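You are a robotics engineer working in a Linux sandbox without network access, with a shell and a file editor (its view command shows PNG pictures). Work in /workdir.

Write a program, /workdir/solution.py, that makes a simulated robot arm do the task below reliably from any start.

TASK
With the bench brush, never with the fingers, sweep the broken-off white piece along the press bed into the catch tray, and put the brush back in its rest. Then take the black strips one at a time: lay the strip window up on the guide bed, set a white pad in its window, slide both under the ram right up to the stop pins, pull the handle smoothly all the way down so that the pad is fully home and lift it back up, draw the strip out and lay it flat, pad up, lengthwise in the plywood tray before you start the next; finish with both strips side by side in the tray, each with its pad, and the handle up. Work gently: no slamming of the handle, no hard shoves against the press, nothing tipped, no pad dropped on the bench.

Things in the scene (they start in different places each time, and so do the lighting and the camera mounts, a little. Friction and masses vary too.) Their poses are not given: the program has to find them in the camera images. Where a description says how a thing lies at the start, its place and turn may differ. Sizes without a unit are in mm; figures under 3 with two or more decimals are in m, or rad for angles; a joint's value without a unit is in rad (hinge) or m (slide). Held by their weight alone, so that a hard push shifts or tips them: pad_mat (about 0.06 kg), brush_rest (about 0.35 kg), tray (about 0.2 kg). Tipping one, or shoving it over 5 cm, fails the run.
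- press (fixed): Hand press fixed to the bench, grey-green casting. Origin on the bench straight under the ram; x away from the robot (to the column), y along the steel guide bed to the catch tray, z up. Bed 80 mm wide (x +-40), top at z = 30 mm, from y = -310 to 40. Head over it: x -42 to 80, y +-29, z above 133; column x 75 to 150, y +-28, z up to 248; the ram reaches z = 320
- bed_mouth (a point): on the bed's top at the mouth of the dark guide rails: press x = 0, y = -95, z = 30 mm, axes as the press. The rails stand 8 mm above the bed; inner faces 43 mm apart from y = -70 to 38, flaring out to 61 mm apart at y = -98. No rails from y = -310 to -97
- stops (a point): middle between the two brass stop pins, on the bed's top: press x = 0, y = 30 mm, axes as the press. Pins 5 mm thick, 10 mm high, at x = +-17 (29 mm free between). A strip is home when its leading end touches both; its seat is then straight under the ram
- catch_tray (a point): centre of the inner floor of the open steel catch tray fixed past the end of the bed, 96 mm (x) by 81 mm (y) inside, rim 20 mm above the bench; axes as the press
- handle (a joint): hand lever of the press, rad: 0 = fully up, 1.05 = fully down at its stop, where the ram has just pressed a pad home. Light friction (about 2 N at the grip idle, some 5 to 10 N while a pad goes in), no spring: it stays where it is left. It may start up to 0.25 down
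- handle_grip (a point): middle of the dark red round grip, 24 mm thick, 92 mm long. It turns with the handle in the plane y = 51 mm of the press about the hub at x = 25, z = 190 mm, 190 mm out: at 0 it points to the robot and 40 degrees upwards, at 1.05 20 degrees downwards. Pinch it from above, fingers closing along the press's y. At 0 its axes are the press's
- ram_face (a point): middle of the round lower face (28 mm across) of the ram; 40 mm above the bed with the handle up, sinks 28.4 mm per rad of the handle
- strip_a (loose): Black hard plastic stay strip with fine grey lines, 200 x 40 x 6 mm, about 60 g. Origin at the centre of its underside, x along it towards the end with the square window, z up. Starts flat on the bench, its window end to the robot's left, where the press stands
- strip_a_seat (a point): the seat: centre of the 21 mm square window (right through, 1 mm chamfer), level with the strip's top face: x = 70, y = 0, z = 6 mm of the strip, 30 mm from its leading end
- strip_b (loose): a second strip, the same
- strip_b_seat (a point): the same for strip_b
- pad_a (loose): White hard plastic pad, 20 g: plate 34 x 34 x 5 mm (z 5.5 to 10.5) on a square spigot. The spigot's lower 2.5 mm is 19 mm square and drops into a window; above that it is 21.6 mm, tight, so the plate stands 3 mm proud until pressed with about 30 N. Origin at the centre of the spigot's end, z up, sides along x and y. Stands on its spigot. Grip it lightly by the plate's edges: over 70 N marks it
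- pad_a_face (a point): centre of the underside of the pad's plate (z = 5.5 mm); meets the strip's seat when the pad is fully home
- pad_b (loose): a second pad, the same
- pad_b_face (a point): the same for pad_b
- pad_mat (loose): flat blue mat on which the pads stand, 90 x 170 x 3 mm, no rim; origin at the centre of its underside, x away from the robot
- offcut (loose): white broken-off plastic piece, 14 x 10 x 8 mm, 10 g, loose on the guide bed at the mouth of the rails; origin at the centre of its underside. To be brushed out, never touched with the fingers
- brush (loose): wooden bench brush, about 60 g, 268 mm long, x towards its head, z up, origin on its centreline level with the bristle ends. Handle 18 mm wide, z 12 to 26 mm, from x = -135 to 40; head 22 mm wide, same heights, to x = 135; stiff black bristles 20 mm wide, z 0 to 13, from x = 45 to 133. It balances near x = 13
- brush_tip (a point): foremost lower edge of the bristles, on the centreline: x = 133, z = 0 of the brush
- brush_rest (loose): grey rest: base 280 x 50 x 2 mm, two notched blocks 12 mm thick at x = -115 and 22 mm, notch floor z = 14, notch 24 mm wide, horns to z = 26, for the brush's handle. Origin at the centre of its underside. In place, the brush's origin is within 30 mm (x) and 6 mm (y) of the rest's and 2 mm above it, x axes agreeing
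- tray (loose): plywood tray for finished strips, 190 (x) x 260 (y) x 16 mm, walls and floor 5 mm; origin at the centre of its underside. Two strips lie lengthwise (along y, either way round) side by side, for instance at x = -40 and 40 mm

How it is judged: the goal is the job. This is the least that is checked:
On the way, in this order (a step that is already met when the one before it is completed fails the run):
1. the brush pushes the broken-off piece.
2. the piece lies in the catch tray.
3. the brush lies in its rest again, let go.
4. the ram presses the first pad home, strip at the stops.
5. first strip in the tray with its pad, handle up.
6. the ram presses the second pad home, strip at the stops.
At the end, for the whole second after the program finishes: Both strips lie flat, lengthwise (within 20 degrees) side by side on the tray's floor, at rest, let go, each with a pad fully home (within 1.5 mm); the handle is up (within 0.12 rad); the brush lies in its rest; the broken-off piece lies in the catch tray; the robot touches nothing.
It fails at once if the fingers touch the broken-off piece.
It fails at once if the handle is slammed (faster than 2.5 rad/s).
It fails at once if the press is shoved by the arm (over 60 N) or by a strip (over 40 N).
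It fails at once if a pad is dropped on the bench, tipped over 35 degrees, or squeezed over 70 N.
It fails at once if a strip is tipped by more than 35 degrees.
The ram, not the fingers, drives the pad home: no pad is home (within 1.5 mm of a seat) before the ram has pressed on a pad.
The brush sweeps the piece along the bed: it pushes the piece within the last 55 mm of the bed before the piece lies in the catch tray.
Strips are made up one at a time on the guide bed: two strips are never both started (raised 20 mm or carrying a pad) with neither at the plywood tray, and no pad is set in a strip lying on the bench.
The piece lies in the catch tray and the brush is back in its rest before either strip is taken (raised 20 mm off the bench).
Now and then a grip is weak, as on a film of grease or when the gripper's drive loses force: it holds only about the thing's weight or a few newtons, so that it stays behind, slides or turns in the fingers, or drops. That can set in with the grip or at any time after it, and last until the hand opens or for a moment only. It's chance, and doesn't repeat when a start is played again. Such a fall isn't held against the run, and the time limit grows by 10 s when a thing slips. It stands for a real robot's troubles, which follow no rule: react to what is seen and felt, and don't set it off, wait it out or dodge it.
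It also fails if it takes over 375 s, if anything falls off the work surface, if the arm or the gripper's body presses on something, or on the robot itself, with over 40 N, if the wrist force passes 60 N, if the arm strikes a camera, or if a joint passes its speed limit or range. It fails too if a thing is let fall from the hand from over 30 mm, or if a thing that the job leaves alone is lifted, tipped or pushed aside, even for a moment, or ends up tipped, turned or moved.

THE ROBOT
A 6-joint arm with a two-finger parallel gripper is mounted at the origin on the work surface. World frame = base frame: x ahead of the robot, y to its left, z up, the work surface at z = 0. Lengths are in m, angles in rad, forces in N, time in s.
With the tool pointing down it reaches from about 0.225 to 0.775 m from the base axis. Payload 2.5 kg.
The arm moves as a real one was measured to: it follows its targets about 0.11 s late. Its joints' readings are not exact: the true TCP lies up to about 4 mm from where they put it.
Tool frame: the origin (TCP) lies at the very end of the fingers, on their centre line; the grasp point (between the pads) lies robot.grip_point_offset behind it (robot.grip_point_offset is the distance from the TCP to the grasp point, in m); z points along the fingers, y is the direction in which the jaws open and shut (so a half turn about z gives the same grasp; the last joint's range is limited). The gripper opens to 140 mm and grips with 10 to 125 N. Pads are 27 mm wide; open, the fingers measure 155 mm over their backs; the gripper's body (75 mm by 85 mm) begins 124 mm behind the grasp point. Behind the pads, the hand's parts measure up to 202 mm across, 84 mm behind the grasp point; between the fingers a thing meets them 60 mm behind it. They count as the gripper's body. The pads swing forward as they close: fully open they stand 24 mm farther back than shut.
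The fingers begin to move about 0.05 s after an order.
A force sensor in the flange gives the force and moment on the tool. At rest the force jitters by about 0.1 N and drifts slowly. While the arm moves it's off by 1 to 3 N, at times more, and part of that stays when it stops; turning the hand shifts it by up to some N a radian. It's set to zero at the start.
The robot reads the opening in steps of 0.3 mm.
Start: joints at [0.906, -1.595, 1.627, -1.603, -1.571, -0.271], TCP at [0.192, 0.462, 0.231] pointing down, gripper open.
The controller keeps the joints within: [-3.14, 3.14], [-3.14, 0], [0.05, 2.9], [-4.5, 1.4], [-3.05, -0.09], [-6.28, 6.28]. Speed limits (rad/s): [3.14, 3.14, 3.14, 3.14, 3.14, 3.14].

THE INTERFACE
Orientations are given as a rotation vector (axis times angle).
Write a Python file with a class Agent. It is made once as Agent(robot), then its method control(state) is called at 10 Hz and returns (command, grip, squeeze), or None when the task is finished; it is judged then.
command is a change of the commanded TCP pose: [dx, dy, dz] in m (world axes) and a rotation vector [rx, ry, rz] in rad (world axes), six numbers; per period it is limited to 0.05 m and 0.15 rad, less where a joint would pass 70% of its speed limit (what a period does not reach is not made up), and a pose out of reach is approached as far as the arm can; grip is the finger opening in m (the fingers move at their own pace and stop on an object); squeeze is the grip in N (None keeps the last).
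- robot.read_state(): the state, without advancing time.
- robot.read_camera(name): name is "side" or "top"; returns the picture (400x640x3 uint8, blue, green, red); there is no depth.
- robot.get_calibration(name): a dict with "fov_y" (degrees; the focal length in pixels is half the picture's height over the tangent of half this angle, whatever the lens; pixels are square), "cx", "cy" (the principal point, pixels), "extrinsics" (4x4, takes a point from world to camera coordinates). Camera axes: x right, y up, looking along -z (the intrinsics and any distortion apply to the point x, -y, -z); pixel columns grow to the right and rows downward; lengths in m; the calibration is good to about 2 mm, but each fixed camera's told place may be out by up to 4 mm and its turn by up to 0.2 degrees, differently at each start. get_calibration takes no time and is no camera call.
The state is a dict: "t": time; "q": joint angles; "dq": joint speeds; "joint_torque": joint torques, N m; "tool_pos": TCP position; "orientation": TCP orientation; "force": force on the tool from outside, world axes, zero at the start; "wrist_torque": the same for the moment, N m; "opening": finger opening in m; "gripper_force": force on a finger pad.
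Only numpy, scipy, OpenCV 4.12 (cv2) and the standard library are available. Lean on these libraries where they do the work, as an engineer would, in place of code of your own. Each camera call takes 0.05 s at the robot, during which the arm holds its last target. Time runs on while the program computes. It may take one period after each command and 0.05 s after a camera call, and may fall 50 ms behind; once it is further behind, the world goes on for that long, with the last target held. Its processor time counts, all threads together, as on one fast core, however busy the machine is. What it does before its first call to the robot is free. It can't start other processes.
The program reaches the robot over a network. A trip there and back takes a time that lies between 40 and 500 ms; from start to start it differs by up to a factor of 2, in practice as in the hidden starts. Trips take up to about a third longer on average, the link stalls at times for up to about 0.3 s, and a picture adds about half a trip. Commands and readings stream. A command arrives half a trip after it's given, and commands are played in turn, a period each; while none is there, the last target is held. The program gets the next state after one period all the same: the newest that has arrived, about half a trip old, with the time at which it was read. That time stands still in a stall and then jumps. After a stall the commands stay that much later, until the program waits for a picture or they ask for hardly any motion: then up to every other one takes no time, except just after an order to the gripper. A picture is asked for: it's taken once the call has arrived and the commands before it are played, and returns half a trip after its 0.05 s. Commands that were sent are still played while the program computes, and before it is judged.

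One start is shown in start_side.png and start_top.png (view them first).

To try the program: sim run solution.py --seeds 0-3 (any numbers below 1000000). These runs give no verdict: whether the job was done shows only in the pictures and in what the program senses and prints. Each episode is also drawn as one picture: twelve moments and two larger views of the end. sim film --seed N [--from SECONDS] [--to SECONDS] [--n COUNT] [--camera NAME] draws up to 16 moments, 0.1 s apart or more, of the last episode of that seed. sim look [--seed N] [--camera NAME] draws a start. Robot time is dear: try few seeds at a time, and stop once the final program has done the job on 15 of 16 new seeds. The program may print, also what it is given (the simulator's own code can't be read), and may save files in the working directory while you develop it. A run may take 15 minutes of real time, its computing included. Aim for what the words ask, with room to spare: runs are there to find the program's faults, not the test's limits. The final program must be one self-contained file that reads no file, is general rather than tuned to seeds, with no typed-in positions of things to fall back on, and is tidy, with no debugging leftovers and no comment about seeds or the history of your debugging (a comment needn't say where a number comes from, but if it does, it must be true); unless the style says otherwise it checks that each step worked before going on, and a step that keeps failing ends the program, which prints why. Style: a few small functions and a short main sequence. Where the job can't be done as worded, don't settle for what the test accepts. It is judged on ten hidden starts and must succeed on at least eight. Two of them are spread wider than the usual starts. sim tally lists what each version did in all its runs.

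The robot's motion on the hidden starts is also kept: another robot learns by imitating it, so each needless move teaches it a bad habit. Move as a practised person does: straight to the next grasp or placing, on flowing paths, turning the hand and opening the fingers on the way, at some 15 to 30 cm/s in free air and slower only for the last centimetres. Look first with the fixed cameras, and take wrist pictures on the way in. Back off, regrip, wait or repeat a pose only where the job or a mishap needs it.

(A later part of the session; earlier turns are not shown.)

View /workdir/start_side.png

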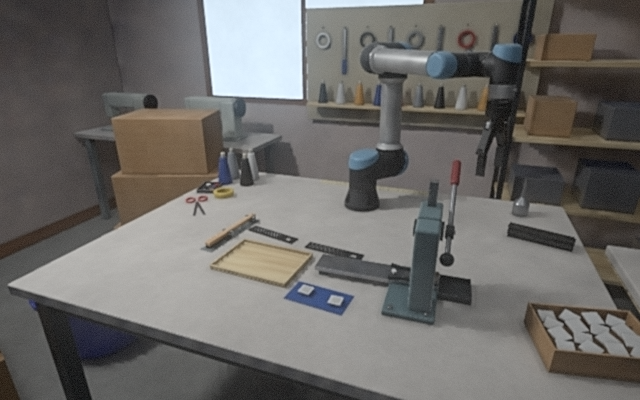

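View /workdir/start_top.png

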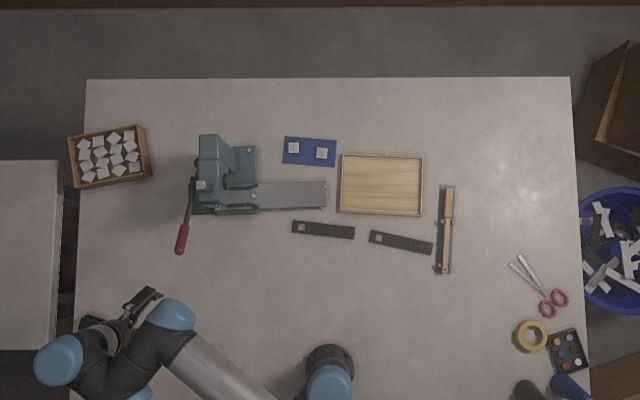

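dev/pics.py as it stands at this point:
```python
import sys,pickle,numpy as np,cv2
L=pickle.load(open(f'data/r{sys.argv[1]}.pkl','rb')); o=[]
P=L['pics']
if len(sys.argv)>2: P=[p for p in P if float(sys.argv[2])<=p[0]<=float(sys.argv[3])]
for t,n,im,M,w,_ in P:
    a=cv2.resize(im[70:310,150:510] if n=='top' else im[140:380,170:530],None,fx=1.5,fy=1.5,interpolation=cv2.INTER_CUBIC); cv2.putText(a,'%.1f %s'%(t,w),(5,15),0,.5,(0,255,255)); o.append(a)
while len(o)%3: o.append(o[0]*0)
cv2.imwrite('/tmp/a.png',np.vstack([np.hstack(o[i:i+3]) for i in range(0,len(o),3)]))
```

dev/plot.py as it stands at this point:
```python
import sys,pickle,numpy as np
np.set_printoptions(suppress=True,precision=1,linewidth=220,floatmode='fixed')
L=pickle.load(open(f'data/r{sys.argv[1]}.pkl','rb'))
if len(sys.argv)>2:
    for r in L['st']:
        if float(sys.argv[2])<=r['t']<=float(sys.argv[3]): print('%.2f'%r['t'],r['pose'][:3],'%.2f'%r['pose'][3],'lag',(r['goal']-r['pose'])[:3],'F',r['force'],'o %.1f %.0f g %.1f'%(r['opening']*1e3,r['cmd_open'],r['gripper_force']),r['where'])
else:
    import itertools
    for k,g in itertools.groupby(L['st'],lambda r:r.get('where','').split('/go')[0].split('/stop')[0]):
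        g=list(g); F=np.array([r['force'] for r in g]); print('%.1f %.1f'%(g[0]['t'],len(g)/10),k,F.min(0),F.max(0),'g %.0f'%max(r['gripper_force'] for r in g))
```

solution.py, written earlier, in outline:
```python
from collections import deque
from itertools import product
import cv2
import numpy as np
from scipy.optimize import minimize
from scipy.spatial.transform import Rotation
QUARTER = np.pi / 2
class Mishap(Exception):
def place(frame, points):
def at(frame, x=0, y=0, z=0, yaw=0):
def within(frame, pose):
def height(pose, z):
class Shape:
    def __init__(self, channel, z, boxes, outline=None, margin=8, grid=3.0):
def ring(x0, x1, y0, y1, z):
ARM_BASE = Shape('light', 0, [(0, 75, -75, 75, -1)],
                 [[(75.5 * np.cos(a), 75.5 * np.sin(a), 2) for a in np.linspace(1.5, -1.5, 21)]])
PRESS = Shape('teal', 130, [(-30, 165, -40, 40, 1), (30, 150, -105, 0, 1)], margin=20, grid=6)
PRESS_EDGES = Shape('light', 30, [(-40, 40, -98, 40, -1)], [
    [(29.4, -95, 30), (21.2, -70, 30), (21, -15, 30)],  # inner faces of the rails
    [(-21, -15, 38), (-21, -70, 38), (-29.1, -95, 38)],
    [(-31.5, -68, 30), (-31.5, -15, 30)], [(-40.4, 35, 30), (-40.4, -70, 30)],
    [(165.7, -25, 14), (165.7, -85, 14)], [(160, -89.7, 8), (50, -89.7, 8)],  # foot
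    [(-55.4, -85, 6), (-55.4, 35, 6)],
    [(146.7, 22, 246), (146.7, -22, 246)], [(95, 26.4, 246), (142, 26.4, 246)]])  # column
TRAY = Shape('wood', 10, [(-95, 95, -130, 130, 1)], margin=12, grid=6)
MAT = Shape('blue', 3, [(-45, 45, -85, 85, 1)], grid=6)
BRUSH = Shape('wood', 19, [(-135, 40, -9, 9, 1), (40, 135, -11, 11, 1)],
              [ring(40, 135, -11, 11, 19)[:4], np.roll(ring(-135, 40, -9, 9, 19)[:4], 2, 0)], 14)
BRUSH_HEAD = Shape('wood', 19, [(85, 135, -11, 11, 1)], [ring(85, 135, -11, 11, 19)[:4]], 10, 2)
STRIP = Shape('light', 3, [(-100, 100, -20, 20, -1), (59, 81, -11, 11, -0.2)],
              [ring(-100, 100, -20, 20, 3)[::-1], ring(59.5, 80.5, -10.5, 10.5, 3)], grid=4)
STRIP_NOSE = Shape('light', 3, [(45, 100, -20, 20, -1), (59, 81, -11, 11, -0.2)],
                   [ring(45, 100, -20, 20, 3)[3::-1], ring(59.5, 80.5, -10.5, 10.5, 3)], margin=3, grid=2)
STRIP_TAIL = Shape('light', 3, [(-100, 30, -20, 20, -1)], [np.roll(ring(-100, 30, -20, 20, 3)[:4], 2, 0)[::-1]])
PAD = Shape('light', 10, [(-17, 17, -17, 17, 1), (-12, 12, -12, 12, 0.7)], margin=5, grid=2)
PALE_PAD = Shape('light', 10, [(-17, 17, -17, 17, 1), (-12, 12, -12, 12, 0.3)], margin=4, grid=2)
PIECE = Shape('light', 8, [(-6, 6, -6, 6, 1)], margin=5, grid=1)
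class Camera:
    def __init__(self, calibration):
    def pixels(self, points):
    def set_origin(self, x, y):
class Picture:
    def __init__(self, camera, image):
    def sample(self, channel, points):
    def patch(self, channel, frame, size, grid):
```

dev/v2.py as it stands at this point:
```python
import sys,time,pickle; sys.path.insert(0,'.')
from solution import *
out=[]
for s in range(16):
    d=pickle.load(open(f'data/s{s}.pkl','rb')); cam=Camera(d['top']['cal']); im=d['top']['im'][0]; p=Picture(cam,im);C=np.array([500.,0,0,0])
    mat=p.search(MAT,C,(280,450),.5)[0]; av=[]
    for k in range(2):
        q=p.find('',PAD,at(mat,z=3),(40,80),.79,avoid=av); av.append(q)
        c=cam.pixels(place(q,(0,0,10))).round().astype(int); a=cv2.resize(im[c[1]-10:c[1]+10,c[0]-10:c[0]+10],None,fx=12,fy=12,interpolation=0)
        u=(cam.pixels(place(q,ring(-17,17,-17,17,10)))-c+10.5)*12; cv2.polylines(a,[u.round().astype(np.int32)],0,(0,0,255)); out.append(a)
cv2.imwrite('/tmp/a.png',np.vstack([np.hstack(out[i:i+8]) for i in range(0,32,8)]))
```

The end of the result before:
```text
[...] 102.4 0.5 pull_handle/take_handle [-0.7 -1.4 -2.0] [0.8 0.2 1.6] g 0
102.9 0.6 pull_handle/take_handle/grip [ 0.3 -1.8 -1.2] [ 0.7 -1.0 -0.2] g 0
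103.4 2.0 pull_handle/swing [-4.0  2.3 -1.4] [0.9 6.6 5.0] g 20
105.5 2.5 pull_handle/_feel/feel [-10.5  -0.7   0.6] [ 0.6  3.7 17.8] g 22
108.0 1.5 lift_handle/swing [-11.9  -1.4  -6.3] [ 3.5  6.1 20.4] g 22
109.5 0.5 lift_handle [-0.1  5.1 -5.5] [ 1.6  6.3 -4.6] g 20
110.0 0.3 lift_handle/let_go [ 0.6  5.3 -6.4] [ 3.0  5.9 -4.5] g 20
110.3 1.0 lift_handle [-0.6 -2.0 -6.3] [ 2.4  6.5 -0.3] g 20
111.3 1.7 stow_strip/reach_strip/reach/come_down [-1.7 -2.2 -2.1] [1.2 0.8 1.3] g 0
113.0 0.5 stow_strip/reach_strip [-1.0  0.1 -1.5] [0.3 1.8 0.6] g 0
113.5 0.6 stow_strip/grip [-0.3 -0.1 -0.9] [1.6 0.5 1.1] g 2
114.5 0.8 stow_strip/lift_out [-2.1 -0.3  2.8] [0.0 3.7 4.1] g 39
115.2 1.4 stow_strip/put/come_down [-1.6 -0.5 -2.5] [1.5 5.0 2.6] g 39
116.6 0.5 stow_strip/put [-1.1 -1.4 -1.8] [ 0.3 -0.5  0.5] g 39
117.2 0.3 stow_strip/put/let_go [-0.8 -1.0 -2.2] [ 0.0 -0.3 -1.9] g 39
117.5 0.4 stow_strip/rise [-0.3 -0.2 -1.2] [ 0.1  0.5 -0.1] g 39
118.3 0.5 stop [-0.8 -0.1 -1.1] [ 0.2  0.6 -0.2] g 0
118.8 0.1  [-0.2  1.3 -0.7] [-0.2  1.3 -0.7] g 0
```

```bash
cd /workdir; python3 dev/pics.py 3 14 120; cp /tmp/a.png /tmp/b.png; python3 dev/pics.py 4 25 110; python3 dev/plot.py 3 65.5 72.5 | cut -c1-120; python3 dev/plot.py 4 49 54.5 | cut -c1-120
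```

View /tmp/b.png

View /tmp/a.png

```text
65.58 [409.8 316.4 266.8] 0.00 lag [ 0.0  0.0 -0.1] F [ 0.3 -1.7 -0.8] o 53.9 0 g 0.0 pull_handle/take_handle/grip
65.68 [409.8 316.4 266.8] 0.00 lag [ 0.0  0.0 -0.0] F [ 0.1 -1.3 -0.8] o 43.7 0 g 0.0 pull_handle/take_handle/grip
65.78 [409.9 316.4 266.7] 0.00 lag [ 0.0 -0.0  0.0] F [ 0.3 -1.5 -0.5] o 32.9 0 g 0.0 pull_handle/take_handle/grip
65.88 [409.8 317.3 266.9] 0.01 lag [ -6.2  -0.9 -11.7] F [ 1.0  5.1 -2.5] o 23.1 0 g 19.9 pull_handle/swing
65.99 [409.8 317.3 266.8] 0.01 lag [-11.6  -0.9 -23.6] F [ 1.3  6.2 -1.0] o 23.1 0 g 20.1 pull_handle/swing
66.09 [409.8 317.3 266.8] 0.01 lag [-16.1  -0.9 -35.9] F [ 1.3  5.7 -1.2] o 23.1 0 g 20.1 pull_handle/swing
66.19 [409.8 317.3 266.8] 0.01 lag [-19.8  -1.0 -48.4] F [ 1.1  5.9 -1.0] o 23.1 0 g 20.1 pull_handle/swing
66.28 [409.6 317.3 266.6] 0.01 lag [-22.5  -1.0 -61.0] F [0.5 5.3 0.5] o 23.1 0 g 20.2 pull_handle/swing
66.39 [408.5 317.3 264.5] 0.01 lag [-23.3  -1.0 -71.9] F [-1.1  5.6  3.3] o 23.1 0 g 20.4 pull_handle/swing
66.49 [405.7 317.3 259.3] 0.01 lag [-21.6  -1.0 -79.7] F [-3.4  4.5  4.1] o 23.1 0 g 20.4 pull_handle/swing
66.58 [401.9 317.3 251.4] 0.01 lag [-17.9  -1.0 -84.9] F [-5.5  2.9  5.6] o 23.1 0 g 20.3 pull_handle/swing
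66.68 [397.2 317.2 240.3] 0.01 lag [-12.4  -0.9 -86.9] F [-8.0  3.6  4.2] o 23.1 0 g 20.1 pull_handle/swing
66.79 [392.6 317.2 227.0] 0.01 lag [ -6.2  -0.9 -86.6] F [-5.6  3.6  4.1] o 23.1 0 g 19.9 pull_handle/swing
66.89 [389.2 317.1 214.4] 0.01 lag [ -2.0  -0.8 -78.0] F [-5.9  3.2  2.9] o 23.1 0 g 19.8 pull_handle/swing
66.98 [386.8 317.1 202.6] 0.01 lag [  1.1  -0.8 -70.2] F [-5.5  2.9  3.5] o 23.1 0 g 19.7 pull_handle/swing
67.09 [385.0 317.1 188.5] 0.01 lag [  3.8  -0.7 -60.1] F [-5.2  3.0  1.8] o 23.1 0 g 19.7 pull_handle/swing
67.18 [384.2 317.1 176.5] 0.01 lag [  5.5  -0.7 -52.1] F [-6.0  3.0  1.6] o 23.1 0 g 19.6 pull_handle/swing
67.28 [384.2 317.0 164.7] 0.01 lag [  6.6  -0.7 -44.2] F [-6.8  2.2  1.4] o 23.1 0 g 19.6 pull_handle/swing
67.37 [384.8 317.0 153.9] 0.01 lag [  7.1  -0.6 -37.3] F [-4.6  2.9  1.8] o 23.1 0 g 19.7 pull_handle/swing
67.46 [385.7 317.0 145.0] 0.01 lag [  7.4  -0.6 -32.3] F [-2.8  2.6  0.3] o 23.1 0 g 19.7 pull_handle/swing
67.46 [385.7 317.0 145.0] 0.01 lag [  7.4  -0.6 -32.3] F [-2.8  2.6  0.3] o 23.1 0 g 19.7 pull_handle/_feel/feel
67.46 [385.7 317.0 145.0] 0.01 lag [  7.4  -0.6 -32.3] F [-2.8  2.6  0.3] o 23.1 0 g 19.7 pull_handle/_feel/feel
67.75 [388.4 317.0 129.6] 0.01 lag [  4.7  -0.6 -16.9] F [-1.7  4.2 -0.1] o 23.1 0 g 19.9 pull_handle/_feel/feel
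67.87 [388.7 317.0 128.3] 0.01 lag [  4.5  -0.6 -15.6] F [-3.2  3.4  0.5] o 23.1 0 g 19.8 pull_handle/_feel/feel
67.96 [389.3 317.0 125.8] 0.01 lag [  3.9  -0.7 -13.1] F [-5.2  2.8  4.3] o 23.1 0 g 20.1 pull_handle/_feel/feel
68.08 [390.4 317.0 121.3] 0.01 lag [ 2.7 -0.7 -8.6] F [-6.5  2.0  7.5] o 23.1 0 g 20.5 pull_handle/_feel/feel
68.17 [391.3 317.0 117.9] 0.01 lag [ 1.8 -0.6 -5.2] F [-2.7  3.6  0.9] o 23.1 0 g 20.0 pull_handle/_feel/feel
68.28 [392.1 317.0 115.1] 0.01 lag [ 1.0 -0.6 -2.4] F [-2.9  3.3  3.1] o 23.1 0 g 20.2 pull_handle/_feel/feel
68.36 [392.5 317.0 113.8] 0.01 lag [ 0.9 -0.7 -1.8] F [-4.1  2.9  3.8] o 23.1 0 g 20.3 pull_handle/_feel/feel
68.49 [392.8 317.0 112.9] 0.01 lag [ 0.9 -0.6 -1.8] F [-3.1  3.0  1.8] o 23.1 0 g 20.2 pull_handle/_feel/feel
68.58 [392.8 317.0 112.8] 0.01 lag [ 0.9 -0.6 -1.8] F [-3.2  3.0  2.0] o 23.1 0 g 20.2 pull_handle/_feel/feel
68.65 [392.8 317.0 112.8] 0.01 lag [ 0.9 -0.6 -1.8] F [-3.3  3.2  1.7] o 23.1 0 g 20.2 pull_handle/_feel/feel
68.78 [393.0 317.0 112.2] 0.01 lag [ 1.0 -0.7 -1.8] F [-3.6  3.1  2.7] o 23.1 0 g 20.2 pull_handle/_feel/feel
68.88 [393.2 317.0 111.5] 0.01 lag [ 1.0 -0.7 -1.8] F [-4.5  2.3  3.6] o 23.1 0 g 20.4 pull_handle/_feel/feel
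68.97 [393.3 317.0 111.3] 0.01 lag [ 1.0 -0.7 -1.8] F [-4.9  2.1  4.4] o 23.1 0 g 20.4 pull_handle/_feel/feel
69.09 [393.4 317.0 111.2] 0.01 lag [ 1.0 -0.7 -1.8] F [-5.2  1.9  4.5] o 23.1 0 g 20.4 pull_handle/_feel/feel
69.19 [393.5 317.0 110.7] 0.01 lag [ 1.0 -0.6 -1.8] F [-3.0  2.6  0.0] o 23.1 0 g 20.1 pull_handle/_feel/feel
69.26 [393.7 317.0 110.2] 0.01 lag [ 1.0 -0.6 -1.7] F [-3.0  2.8  0.8] o 23.1 0 g 20.1 pull_handle/_feel/feel
69.38 [393.8 317.0 109.7] 0.01 lag [ 1.1 -0.6 -1.7] F [-3.3  2.9  0.7] o 23.1 0 g 20.1 pull_handle/_feel/feel
69.47 [393.9 317.0 109.5] 0.01 lag [ 1.1 -0.6 -1.7] F [-3.1  2.9  0.3] o 23.1 0 g 20.1 pull_handle/_feel/feel
69.56 [394.0 317.0 109.2] 0.01 lag [ 1.1 -0.6 -1.7] F [-3.4  2.6  0.3] o 23.1 0 g 20.1 pull_handle/_feel/feel
69.69 [394.2 317.0 108.6] 0.01 lag [ 1.1 -0.6 -1.7] F [-4.5  2.4  2.5] o 23.1 0 g 20.3 pull_handle/_feel/feel
69.79 [394.3 317.0 108.3] 0.01 lag [ 1.1 -0.7 -1.7] F [-6.4  2.0  5.3] o 23.1 0 g 20.6 pull_handle/_feel/feel
69.88 [394.4 317.0 108.1] 0.01 lag [ 1.1 -0.7 -1.7] F [-6.9  1.9  6.7] o 23.1 0 g 20.7 pull_handle/_feel/feel
69.98 [394.5 317.0 107.9] 0.01 lag [ 1.1 -0.7 -1.7] F [-8.0  1.2  8.1] o 23.1 0 g 20.8 pull_handle/_feel/feel
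70.09 [394.6 317.1 107.5] 0.01 lag [ 1.1 -0.7 -1.7] F [-9.4  0.6 10.8] o 23.1 0 g 21.1 pull_handle/_feel/feel
70.17 [394.7 317.1 107.2] 0.01 lag [ 1.1 -0.7 -1.7] F [-10.3   0.2  12.4] o 23.1 0 g 21.2 pull_handle/_feel/feel
70.26 [394.8 317.1 107.0] 0.01 lag [ 1.1 -0.7 -1.7] F [-11.1  -0.3  13.5] o 23.1 0 g 21.4 pull_handle/_feel/feel
70.38 [394.9 317.1 106.8] 0.01 lag [ 1.1 -0.7 -1.7] F [-11.4  -0.7  15.0] o 23.1 0 g 21.5 pull_handle/_feel/feel
70.48 [395.0 317.1 106.6] 0.01 lag [ 1.1 -0.7 -1.7] F [-12.9  -1.0  17.3] o 23.1 0 g 21.7 pull_handle/_feel/feel
70.58 [395.1 317.1 106.3] 0.01 lag [-5.4 -0.7 18.4] F [-14.4  -1.1  18.7] o 23.1 0 g 21.8 lift_handle/swing
70.67 [395.2 317.1 106.2] 0.01 lag [-8.1 -0.8 30.8] F [-14.2  -1.2  19.4] o 23.1 0 g 21.9 lift_handle/swing
70.78 [395.2 317.1 106.0] 0.01 lag [-10.0  -0.8  43.4] F [-15.1  -1.6  20.7] o 23.1 0 g 22.0 lift_handle/swing
70.87 [395.3 317.1 105.9] 0.01 lag [-11.1  -0.8  56.0] F [-14.5  -1.4  20.4] o 23.1 0 g 22.0 lift_handle/swing
70.97 [394.6 317.1 107.5] 0.01 lag [-10.6  -0.8  67.0] F [-6.7  2.0  6.2] o 23.1 0 g 20.7 lift_handle/swing
71.08 [393.1 317.0 111.8] 0.01 lag [-8.5 -0.7 75.1] F [-0.2  4.6 -5.8] o 23.1 0 g 19.8 lift_handle/swing
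71.19 [390.6 317.0 121.1] 0.01 lag [-4.5 -0.7 78.3] F [-1.6  5.3 -4.6] o 23.1 0 g 19.6 lift_handle/swing
71.29 [388.0 317.0 133.0] 0.01 lag [ 0.4 -0.7 78.7] F [-1.7  4.3 -5.6] o 23.1 0 g 19.5 lift_handle/swing
71.38 [386.1 317.0 144.8] 0.01 lag [ 5.3 -0.7 79.1] F [-0.3  4.5 -5.0] o 23.1 0 g 19.5 lift_handle/swing
71.47 [385.0 317.0 156.4] 0.01 lag [10.3 -0.6 79.4] F [ 1.7  4.8 -3.9] o 23.1 0 g 19.5 lift_handle/swing
71.57 [384.6 317.0 167.9] 0.01 lag [15.4 -0.6 79.5] F [ 2.2  5.0 -4.5] o 23.1 0 g 19.5 lift_handle/swing
71.68 [385.1 317.0 182.5] 0.01 lag [20.3 -0.6 76.2] F [ 3.3  4.6 -4.8] o 23.1 0 g 19.5 lift_handle/swing
71.78 [386.4 317.0 195.0] 0.01 lag [25.2 -0.6 74.7] F [ 2.1  5.7 -5.2] o 23.1 0 g 19.6 lift_handle/swing
71.79 [386.5 317.0 196.0] 0.01 lag [32.0 -0.5 84.2] F [ 3.2  5.5 -6.1] o 23.1 0 g 19.6 lift_handle/swing
71.98 [391.2 317.1 219.5] 0.01 lag [34.8 -0.6 70.7] F [ 3.7  5.3 -6.2] o 23.1 0 g 19.6 lift_handle/swing
72.06 [393.8 317.1 228.3] 0.01 lag [32.2 -0.6 61.8] F [ 3.5  5.4 -5.4] o 23.1 0 g 19.6 lift_handle/stop
72.19 [397.3 317.1 238.5] 0.01 lag [28.7 -0.6 51.7] F [ 5.6  6.3 -8.8] o 23.1 0 g 19.6 lift_handle/stop
72.28 [400.8 317.2 247.0] 0.01 lag [25.2 -0.6 43.2] F [ 2.7  6.0 -6.2] o 23.1 0 g 19.7 lift_handle/stop
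72.39 [407.0 317.2 259.9] 0.01 lag [19.0 -0.7 30.3] F [ 2.6  5.9 -5.9] o 23.1 0 g 19.9 lift_handle/stop
72.47 [411.5 317.3 267.9] 0.01 lag [14.5 -0.7 22.3] F [ 2.6  5.2 -5.6] o 23.1 0 g 20.0 lift_handle/stop
49.08 [417.6 295.8 264.4] -0.04 lag [ 0.0  0.0 -0.1] F [0.5 3.5 0.1] o 53.9 22 g 0.0 pull_handle/take_handle/grip
49.17 [417.6 295.8 264.3] -0.04 lag [ 0.0 -0.0 -0.0] F [0.6 3.1 0.3] o 46.1 0 g 0.0 pull_handle/take_handle/grip
49.28 [417.6 295.8 264.3] -0.04 lag [ 0.0 -0.0  0.0] F [0.4 3.3 0.4] o 34.2 0 g 0.0 pull_handle/take_handle/grip
49.38 [417.7 297.8 264.5] -0.04 lag [ -5.9  -1.8 -11.6] F [ 6.3 38.4 -3.3] o 24.1 0 g 16.6 pull_handle/swing
49.48 [417.7 298.6 264.6] -0.04 lag [-11.1  -2.4 -23.5] F [ 4.9 27.8 -1.2] o 23.1 0 g 19.9 pull_handle/swing
49.58 [417.7 298.6 264.6] -0.04 lag [-15.4  -2.2 -35.5] F [ 5.1 27.4 -1.4] o 23.1 0 g 19.9 pull_handle/swing
49.67 [417.7 298.6 264.5] -0.04 lag [-18.9  -2.1 -47.8] F [ 4.9 27.1 -0.1] o 23.1 0 g 20.0 pull_handle/swing
49.77 [417.2 298.7 263.6] -0.04 lag [-21.1  -2.0 -59.4] F [ 4.2 27.3  1.8] o 23.1 0 g 20.0 pull_handle/swing
49.88 [415.2 298.8 259.8] -0.04 lag [-20.9  -2.0 -68.3] F [ 1.3 26.4  3.6] o 23.1 0 g 20.1 pull_handle/swing
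49.98 [411.7 298.9 252.5] -0.04 lag [-18.4  -2.1 -73.8] F [-1.0 25.5  4.9] o 23.1 0 g 20.1 pull_handle/swing
50.08 [407.0 299.1 241.4] -0.04 lag [-13.7  -2.3 -75.5] F [-0.2 25.3  3.8] o 23.1 0 g 19.9 pull_handle/swing
50.18 [402.8 299.3 229.6] -0.04 lag [ -8.8  -2.5 -76.5] F [-1.1 24.8  3.2] o 23.1 0 g 19.7 pull_handle/swing
50.27 [399.6 299.4 218.4] -0.04 lag [ -4.0  -2.7 -78.0] F [-1.4 26.2  3.2] o 23.1 0 g 19.6 pull_handle/swing
50.38 [396.9 299.5 205.9] -0.04 lag [ -0.5  -2.8 -69.6] F [-1.4 26.5  1.4] o 23.1 0 g 19.5 pull_handle/swing
50.48 [394.9 299.6 192.2] -0.04 lag [  2.3  -2.9 -59.8] F [-0.8 25.4  2.1] o 23.1 0 g 19.5 pull_handle/swing
50.58 [394.0 299.6 180.5] -0.04 lag [  4.0  -3.0 -52.1] F [-0.9 25.8  2.1] o 23.1 0 g 19.5 pull_handle/swing
50.67 [393.8 299.6 167.9] -0.04 lag [  5.2  -3.0 -43.4] F [-0.3 24.6  1.4] o 23.1 0 g 19.5 pull_handle/swing
50.76 [394.2 299.5 157.8] -0.04 lag [  5.8  -3.0 -37.3] F [ 0.8 24.3  2.1] o 23.1 0 g 19.5 pull_handle/swing
50.86 [395.2 299.4 147.6] -0.04 lag [  6.0  -3.0 -31.0] F [ 3.0 25.1  1.5] o 23.1 0 g 19.6 pull_handle/swing
50.98 [396.4 299.4 138.5] -0.04 lag [  5.9  -3.0 -25.8] F [ 2.8 25.3  1.3] o 23.1 0 g 19.7 pull_handle/swing
51.08 [397.4 299.3 133.4] -0.04 lag [  5.0  -2.9 -20.7] F [ 2.3 24.5  2.3] o 23.1 0 g 19.7 pull_handle/_feel/feel
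51.17 [398.2 299.3 129.6] -0.04 lag [  4.1  -2.9 -16.9] F [ 2.5 25.3  3.3] o 23.1 0 g 19.9 pull_handle/_feel/feel
51.27 [399.1 299.3 125.8] -0.04 lag [  3.2  -2.9 -13.1] F [-1.0 24.5  8.5] o 23.1 0 g 20.3 pull_handle/_feel/feel
51.38 [400.1 299.3 122.0] -0.04 lag [ 2.2 -2.9 -9.3] F [-1.8 23.9  8.9] o 23.1 0 g 20.4 pull_handle/_feel/feel
51.48 [401.1 299.2 118.3] -0.04 lag [ 1.3 -2.8 -5.6] F [ 2.0 25.5  2.4] o 23.1 0 g 20.1 pull_handle/_feel/feel
51.58 [401.9 299.2 115.5] -0.04 lag [ 0.4 -2.8 -2.8] F [ 1.3 24.2  4.1] o 23.1 0 g 20.3 pull_handle/_feel/feel
51.68 [402.3 299.1 114.1] -0.04 lag [ 0.3 -2.7 -2.0] F [ 1.7 24.7  3.1] o 23.1 0 g 20.2 pull_handle/_feel/feel
51.77 [402.5 299.1 113.6] -0.04 lag [ 0.3 -2.7 -2.0] F [ 1.1 24.3  3.4] o 23.1 0 g 20.3 pull_handle/_feel/feel
51.88 [402.5 299.1 113.6] -0.04 lag [ 0.3 -2.8 -2.0] F [ 1.2 24.2  3.7] o 23.1 0 g 20.3 pull_handle/_feel/feel
51.96 [402.5 299.1 113.5] -0.04 lag [ 0.3 -2.8 -2.0] F [ 0.9 23.9  4.0] o 23.1 0 g 20.3 pull_handle/_feel/feel
52.06 [402.7 299.1 113.0] -0.04 lag [ 0.3 -2.8 -2.0] F [ 1.6 24.2  2.8] o 23.1 0 g 20.2 pull_handle/_feel/feel
52.17 [402.8 299.1 112.5] -0.04 lag [ 0.3 -2.7 -2.0] F [ 1.7 24.3  2.2] o 23.1 0 g 20.2 pull_handle/_feel/feel
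52.28 [402.9 299.1 112.3] -0.04 lag [ 0.3 -2.8 -2.0] F [ 1.5 24.6  2.0] o 23.1 0 g 20.2 pull_handle/_feel/feel
52.38 [402.9 299.1 112.2] -0.04 lag [ 0.3 -2.8 -2.0] F [ 1.2 24.4  2.1] o 23.1 0 g 20.2 pull_handle/_feel/feel
52.48 [403.1 299.1 111.8] -0.04 lag [ 0.4 -2.8 -2.0] F [ 0.7 24.4  2.5] o 23.1 0 g 20.2 pull_handle/_feel/feel
52.57 [403.2 299.1 111.4] -0.04 lag [ 0.4 -2.8 -2.0] F [ 0.6 24.4  2.1] o 23.1 0 g 20.2 pull_handle/_feel/feel
52.67 [403.3 299.1 111.2] -0.04 lag [ 0.4 -2.8 -2.0] F [ 0.7 24.3  3.0] o 23.1 0 g 20.2 pull_handle/_feel/feel
52.77 [403.3 299.1 111.0] -0.04 lag [ 0.4 -2.8 -1.9] F [-0.0 23.9  3.9] o 23.1 0 g 20.3 pull_handle/_feel/feel
52.87 [403.4 299.1 110.8] -0.04 lag [ 0.4 -2.8 -2.0] F [-1.2 23.6  5.6] o 23.1 0 g 20.5 pull_handle/_feel/feel
52.98 [403.5 299.1 110.5] -0.04 lag [ 0.4 -2.8 -2.0] F [-2.5 23.4  7.7] o 23.1 0 g 20.6 pull_handle/_feel/feel
53.08 [403.6 299.1 110.3] -0.04 lag [ 0.4 -2.8 -2.0] F [-3.3 22.8  9.1] o 23.1 0 g 20.8 pull_handle/_feel/feel
53.18 [403.7 299.1 110.1] -0.04 lag [ 0.4 -2.8 -2.0] F [-3.9 22.6 10.4] o 23.1 0 g 20.9 pull_handle/_feel/feel
53.28 [403.7 299.1 109.9] -0.04 lag [ 0.4 -2.8 -1.9] F [-4.9 22.6 11.8] o 23.1 0 g 21.0 pull_handle/_feel/feel
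53.38 [403.8 299.1 109.7] -0.04 lag [ 0.4 -2.8 -2.0] F [-5.1 22.3 13.2] o 23.1 0 g 21.1 pull_handle/_feel/feel
53.48 [403.9 299.1 109.6] -0.04 lag [ 0.4 -2.8 -2.0] F [-5.9 22.1 14.8] o 23.1 0 g 21.2 pull_handle/_feel/feel
53.58 [403.9 299.1 109.4] -0.04 lag [ 0.4 -2.8 -1.9] F [-5.9 21.7 14.6] o 23.1 0 g 21.2 pull_handle/_feel/feel
53.67 [404.0 299.1 109.2] -0.04 lag [ 0.4 -2.8 -2.0] F [-6.7 21.7 15.7] o 23.1 0 g 21.3 pull_handle/_feel/feel
53.77 [404.1 299.1 109.1] -0.04 lag [ 0.4 -2.8 -2.0] F [-7.4 21.5 16.3] o 23.1 0 g 21.4 pull_handle/_feel/feel
53.88 [404.1 299.1 109.0] -0.04 lag [ 0.4 -2.8 -2.0] F [-8.5 21.2 18.0] o 23.1 0 g 21.5 pull_handle/_feel/feel
53.97 [404.1 299.1 108.9] -0.04 lag [ 0.4 -2.8 -2.0] F [-8.6 21.4 18.2] o 23.1 0 g 21.5 pull_handle/_feel/feel
54.08 [404.2 299.1 108.7] -0.04 lag [-5.3 -2.6 16.0] F [-8.8 21.3 18.8] o 23.1 0 g 21.6 lift_handle/swing
54.18 [404.2 299.1 108.6] -0.04 lag [-8.0 -2.5 28.4] F [-9.5 21.1 19.1] o 23.1 0 g 21.7 lift_handle/swing
54.27 [404.3 299.1 108.5] -0.04 lag [-9.9 -2.4 40.9] F [-9.8 20.9 20.3] o 23.1 0 g 21.7 lift_handle/swing
54.37 [404.1 299.2 108.7] -0.04 lag [-10.7  -2.4  53.2] F [-8.2 21.5 16.8] o 23.1 0 g 21.5 lift_handle/swing
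54.48 [403.3 299.1 111.1] -0.04 lag [-10.0  -2.4  63.4] F [ 1.5 25.6 -0.6] o 23.1 0 g 20.0 lift_handle/swing
```

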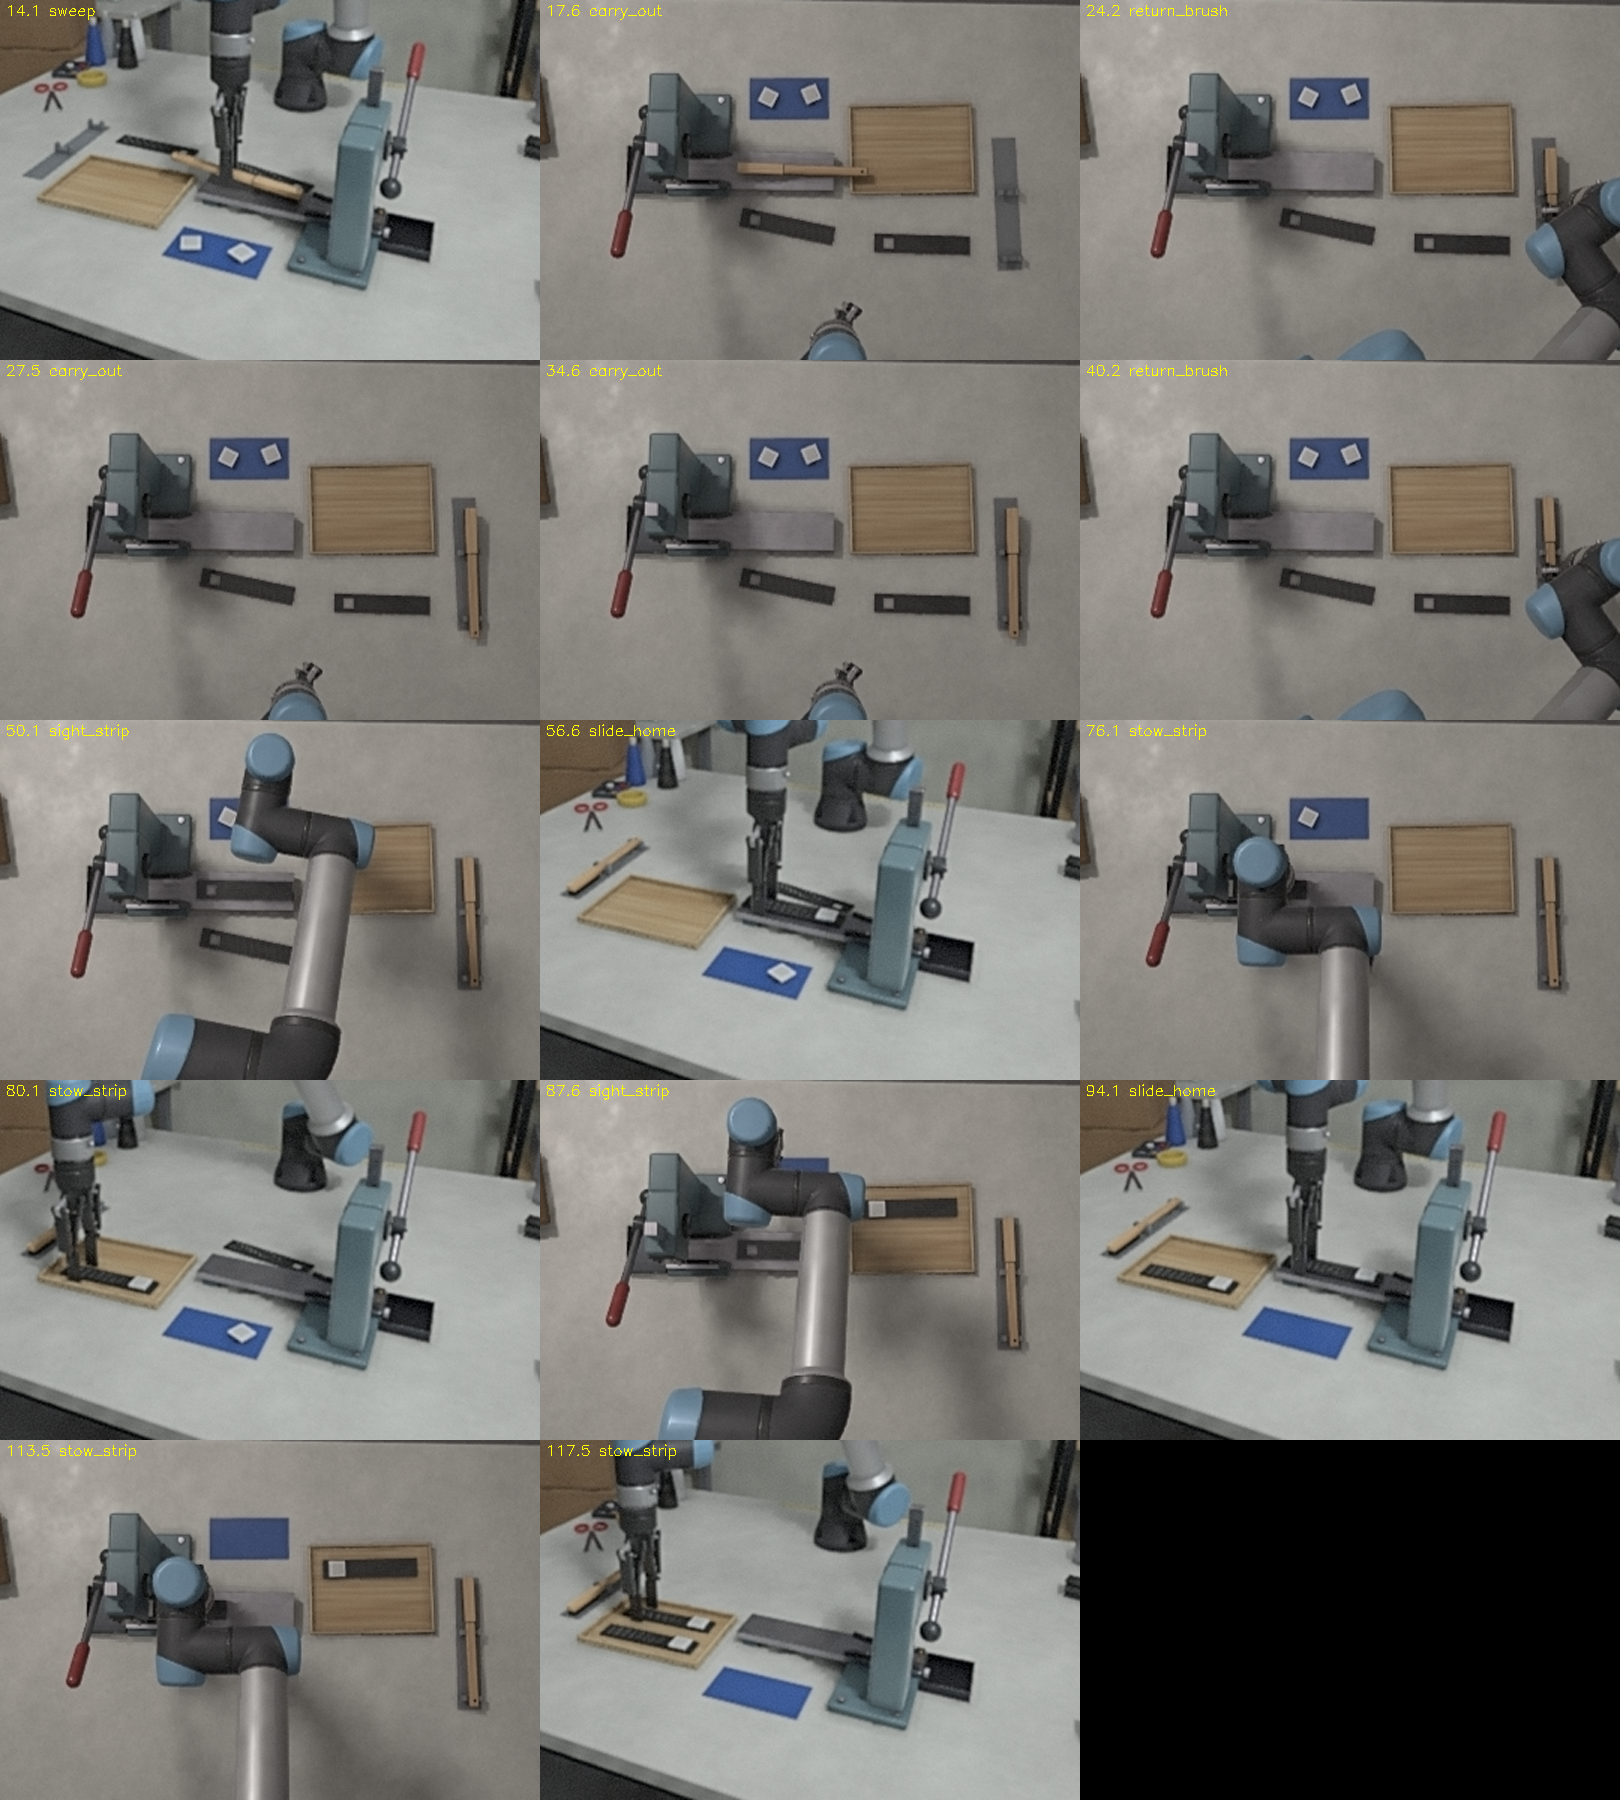

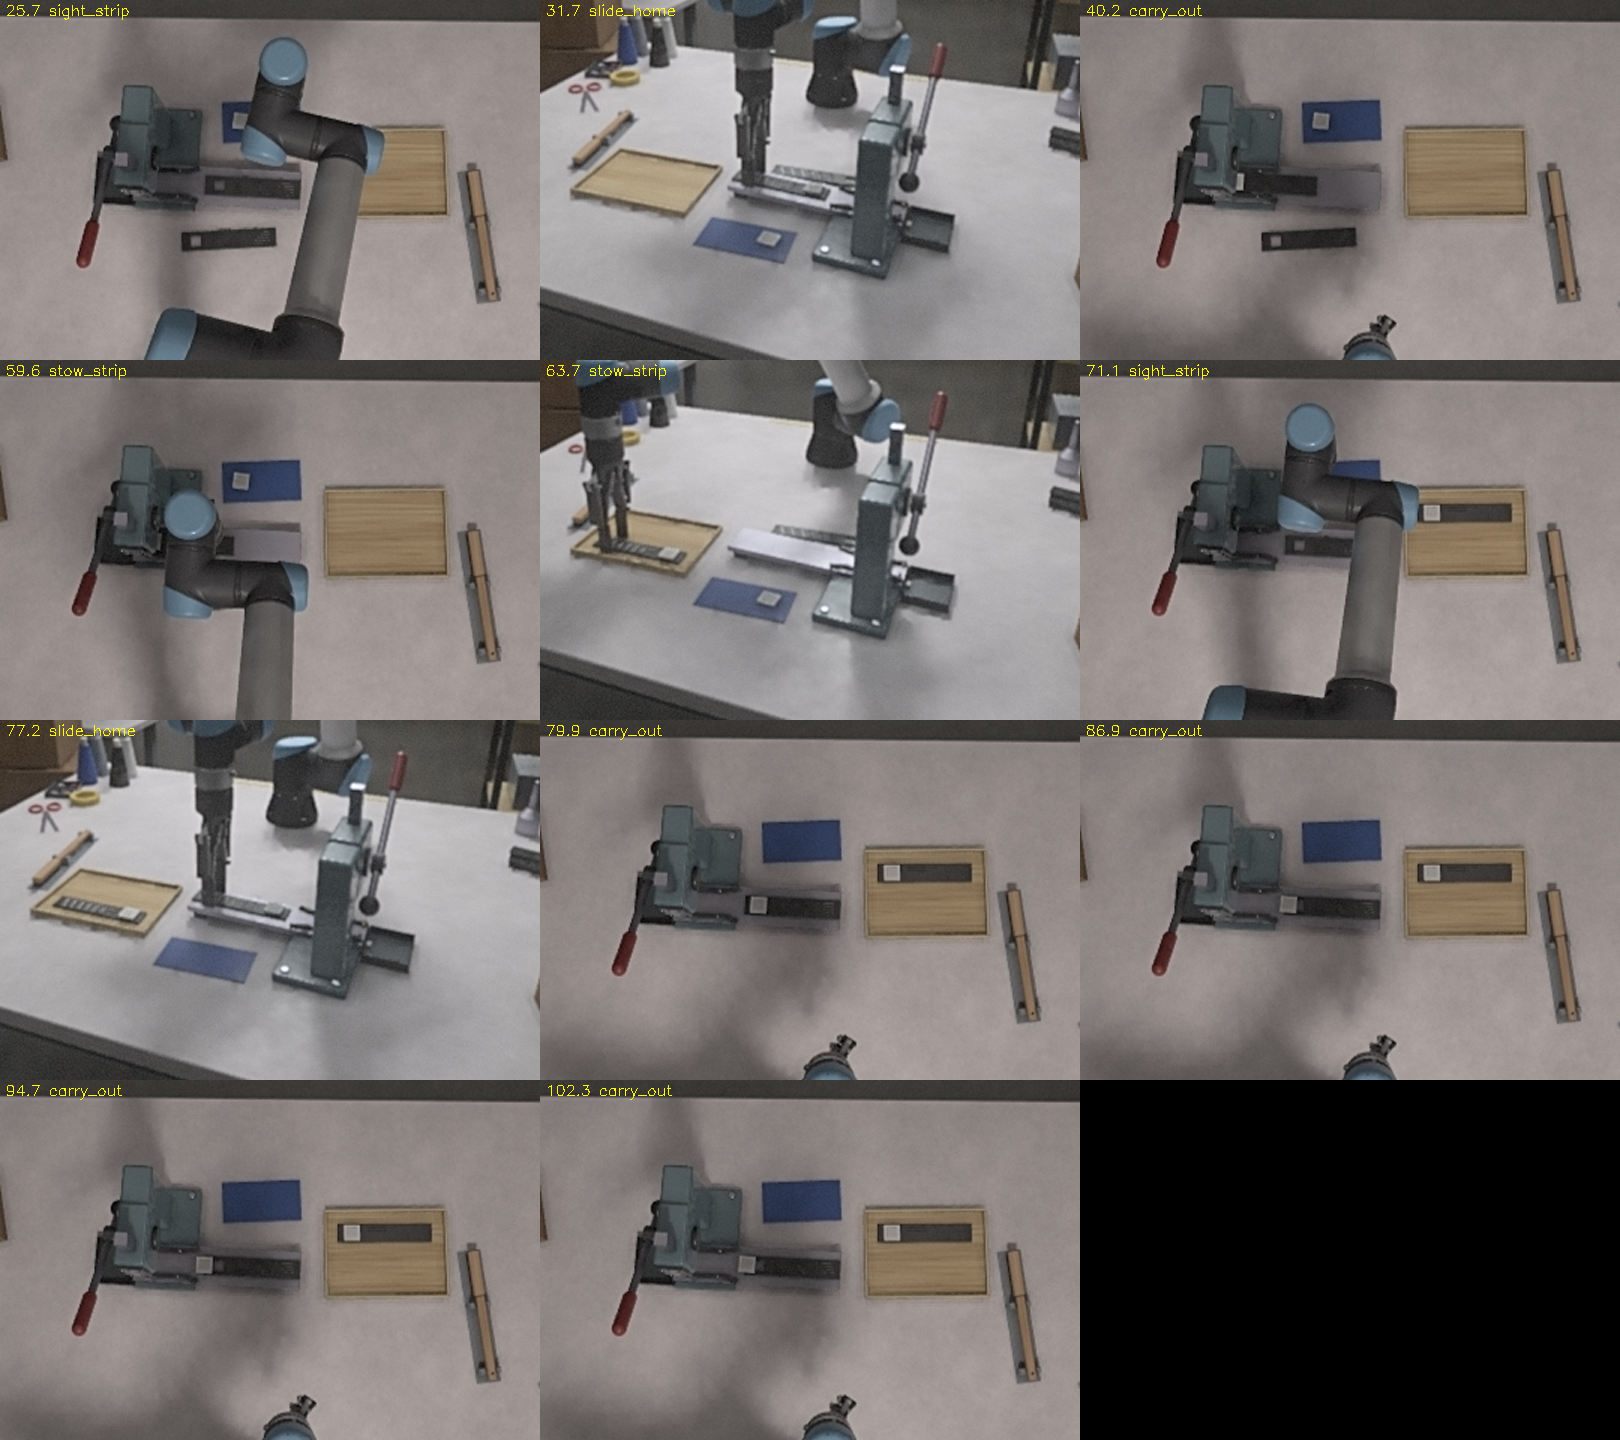

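```bash
cd /workdir; cat > dev/v3.py <<'E'
import sys,time,pickle; sys.path.insert(0,'.')
from solution import *
np.set_printoptions(suppress=True,linewidth=200,precision=2)
A=[];B=[]
for s in range(24):
    d=pickle.load(open(f'data/s{s}.pkl','rb')); top,side=[Picture(Camera(d[n]['cal']),d[n]['im'][0]) for n in('top','side')]
    sc=Scene(top,side)
    A.append(top.patch('wood',at(sc.brush,-160,-3,24),(320,6),1).mean(0)); B.append(top.patch('light',at(sc.brush,-160,-3,24),(320,6),1).mean(0))
    r=np.arange(160,221,4.); ys=np.arange(-22,22.1,.5)
    P=on_handle(sc.handle,r)[None]+ys[:,None,None]*[0,1,0]; red=top.sample('red',place(sc.press,P)); w=np.maximum(red.mean(1)-.1,0)
    print(s,'%.3f'%sc.handle,'dy %.1f'%(w@ys/w.sum()),red.max().round(2),within(sc.press,sc.tray),[within(sc.press,p)[:2].round() for p in sc.pads])
im=np.vstack([np.repeat(np.array(A),6,0)*200,np.repeat(np.array(B),6,0)*170]); im=cv2.resize(im,None,fx=5,fy=2,interpolation=0); im=cv2.cvtColor(im.clip(0,255).astype(np.uint8),8)
for x in(-135,40,135): im[::4,(x+160)*5+2]=(0,0,255)
cv2.imwrite('/tmp/a.png',im)
E
python3 dev/v3.py
```

View /tmp/a.png

```text
0 0.080 dy 3.6 0.53 [  63.69 -466.29    0.      0.05] [array([ 185., -162.]), array([ 164., -253.])]
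1 0.225 dy 0.3 0.53 [  23.   -512.37    0.     -0.01] [array([ 181., -320.]), array([ 175., -409.])]
2 0.165 dy 3.5 0.53 [  65.85 -470.63    0.      0.09] [array([ 205., -170.]), array([ 212., -252.])]
3 0.170 dy 2.3 0.52 [  56.75 -471.76    0.      0.04] [array([ 160., -167.]), array([ 168., -258.])]
4 0.190 dy 2.6 0.53 [  53.33 -485.5     0.      0.06] [array([ 144., -174.]), array([ 159., -258.])]
5 0.200 dy 2.6 0.53 [  35.49 -510.19    0.      0.01] [array([ 144., -179.]), array([ 143., -257.])]
6 0.220 dy 2.9 0.41 [  43.46 -472.1     0.     -0.01] [array([ 109., -172.]), array([ 111., -259.])]
7 0.235 dy 2.9 0.51 [  36.8  -500.63    0.     -0.01] [array([ 136., -204.]), array([ 144., -289.])]
8 0.180 dy 1.0 0.54 [  38.14 -505.17    0.      0.02] [array([ 108., -181.]), array([ 128., -267.])]
9 0.160 dy 4.8 0.54 [  19.86 -485.44    0.     -0.06] [array([ 134., -163.]), array([ 122., -245.])]
10 0.155 dy 1.7 0.35 [  38.23 -477.91    0.      0.07] [array([ 123., -169.]), array([ 128., -257.])]
11 0.050 dy 2.2 0.53 [  72.65 -476.81    0.     -0.01] [array([ 146., -204.]), array([ 137., -286.])]
12 0.090 dy 1.8 0.53 [  71.22 -512.05    0.      0.02] [array([ 136., -228.]), array([ 145., -311.])]
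13 0.070 dy 1.0 0.42 [  34.68 -518.58    0.      0.04] [array([ 125., -226.]), array([ 128., -299.])]
14 0.050 dy 3.4 0.52 [   2.07 -474.45    0.     -0.08] [array([ 154., -166.]), array([ 156., -249.])]
15 0.090 dy 0.7 0.42 [  50.71 -509.84    0.      0.05] [array([ 173., -239.]), array([ 179., -325.])]
16 0.020 dy -0.3 0.53 [  56.42 -473.3     0.      0.01] [array([ 126., -184.]), array([ 128., -275.])]
17 0.075 dy 0.0 0.36 [  30.17 -467.82    0.      0.03] [array([ 113., -191.]), array([ 119., -275.])]
18 0.000 dy -2.7 0.52 [  69.42 -503.22    0.      0.02] [array([ 119., -217.]), array([ 128., -298.])]
19 0.210 dy 0.7 0.44 [  73.55 -500.63    0.      0.  ] [array([ 162., -202.]), array([ 142., -283.])]
20 0.055 dy 1.4 0.54 [  44.4  -481.23    0.      0.01] [array([ 139., -203.]), array([ 138., -290.])]
21 0.040 dy 2.7 0.41 [  40.9  -491.65    0.     -0.01] [array([ 128., -172.]), array([ 157., -261.])]
22 0.020 dy 3.5 0.53 [  24.9  -483.61    0.      0.  ] [array([ 140., -179.]), array([ 136., -280.])]
23 0.035 dy 2.0 0.52 [  50.1  -487.88    0.      0.06] [array([ 149., -210.]), array([ 149., -303.])]
```

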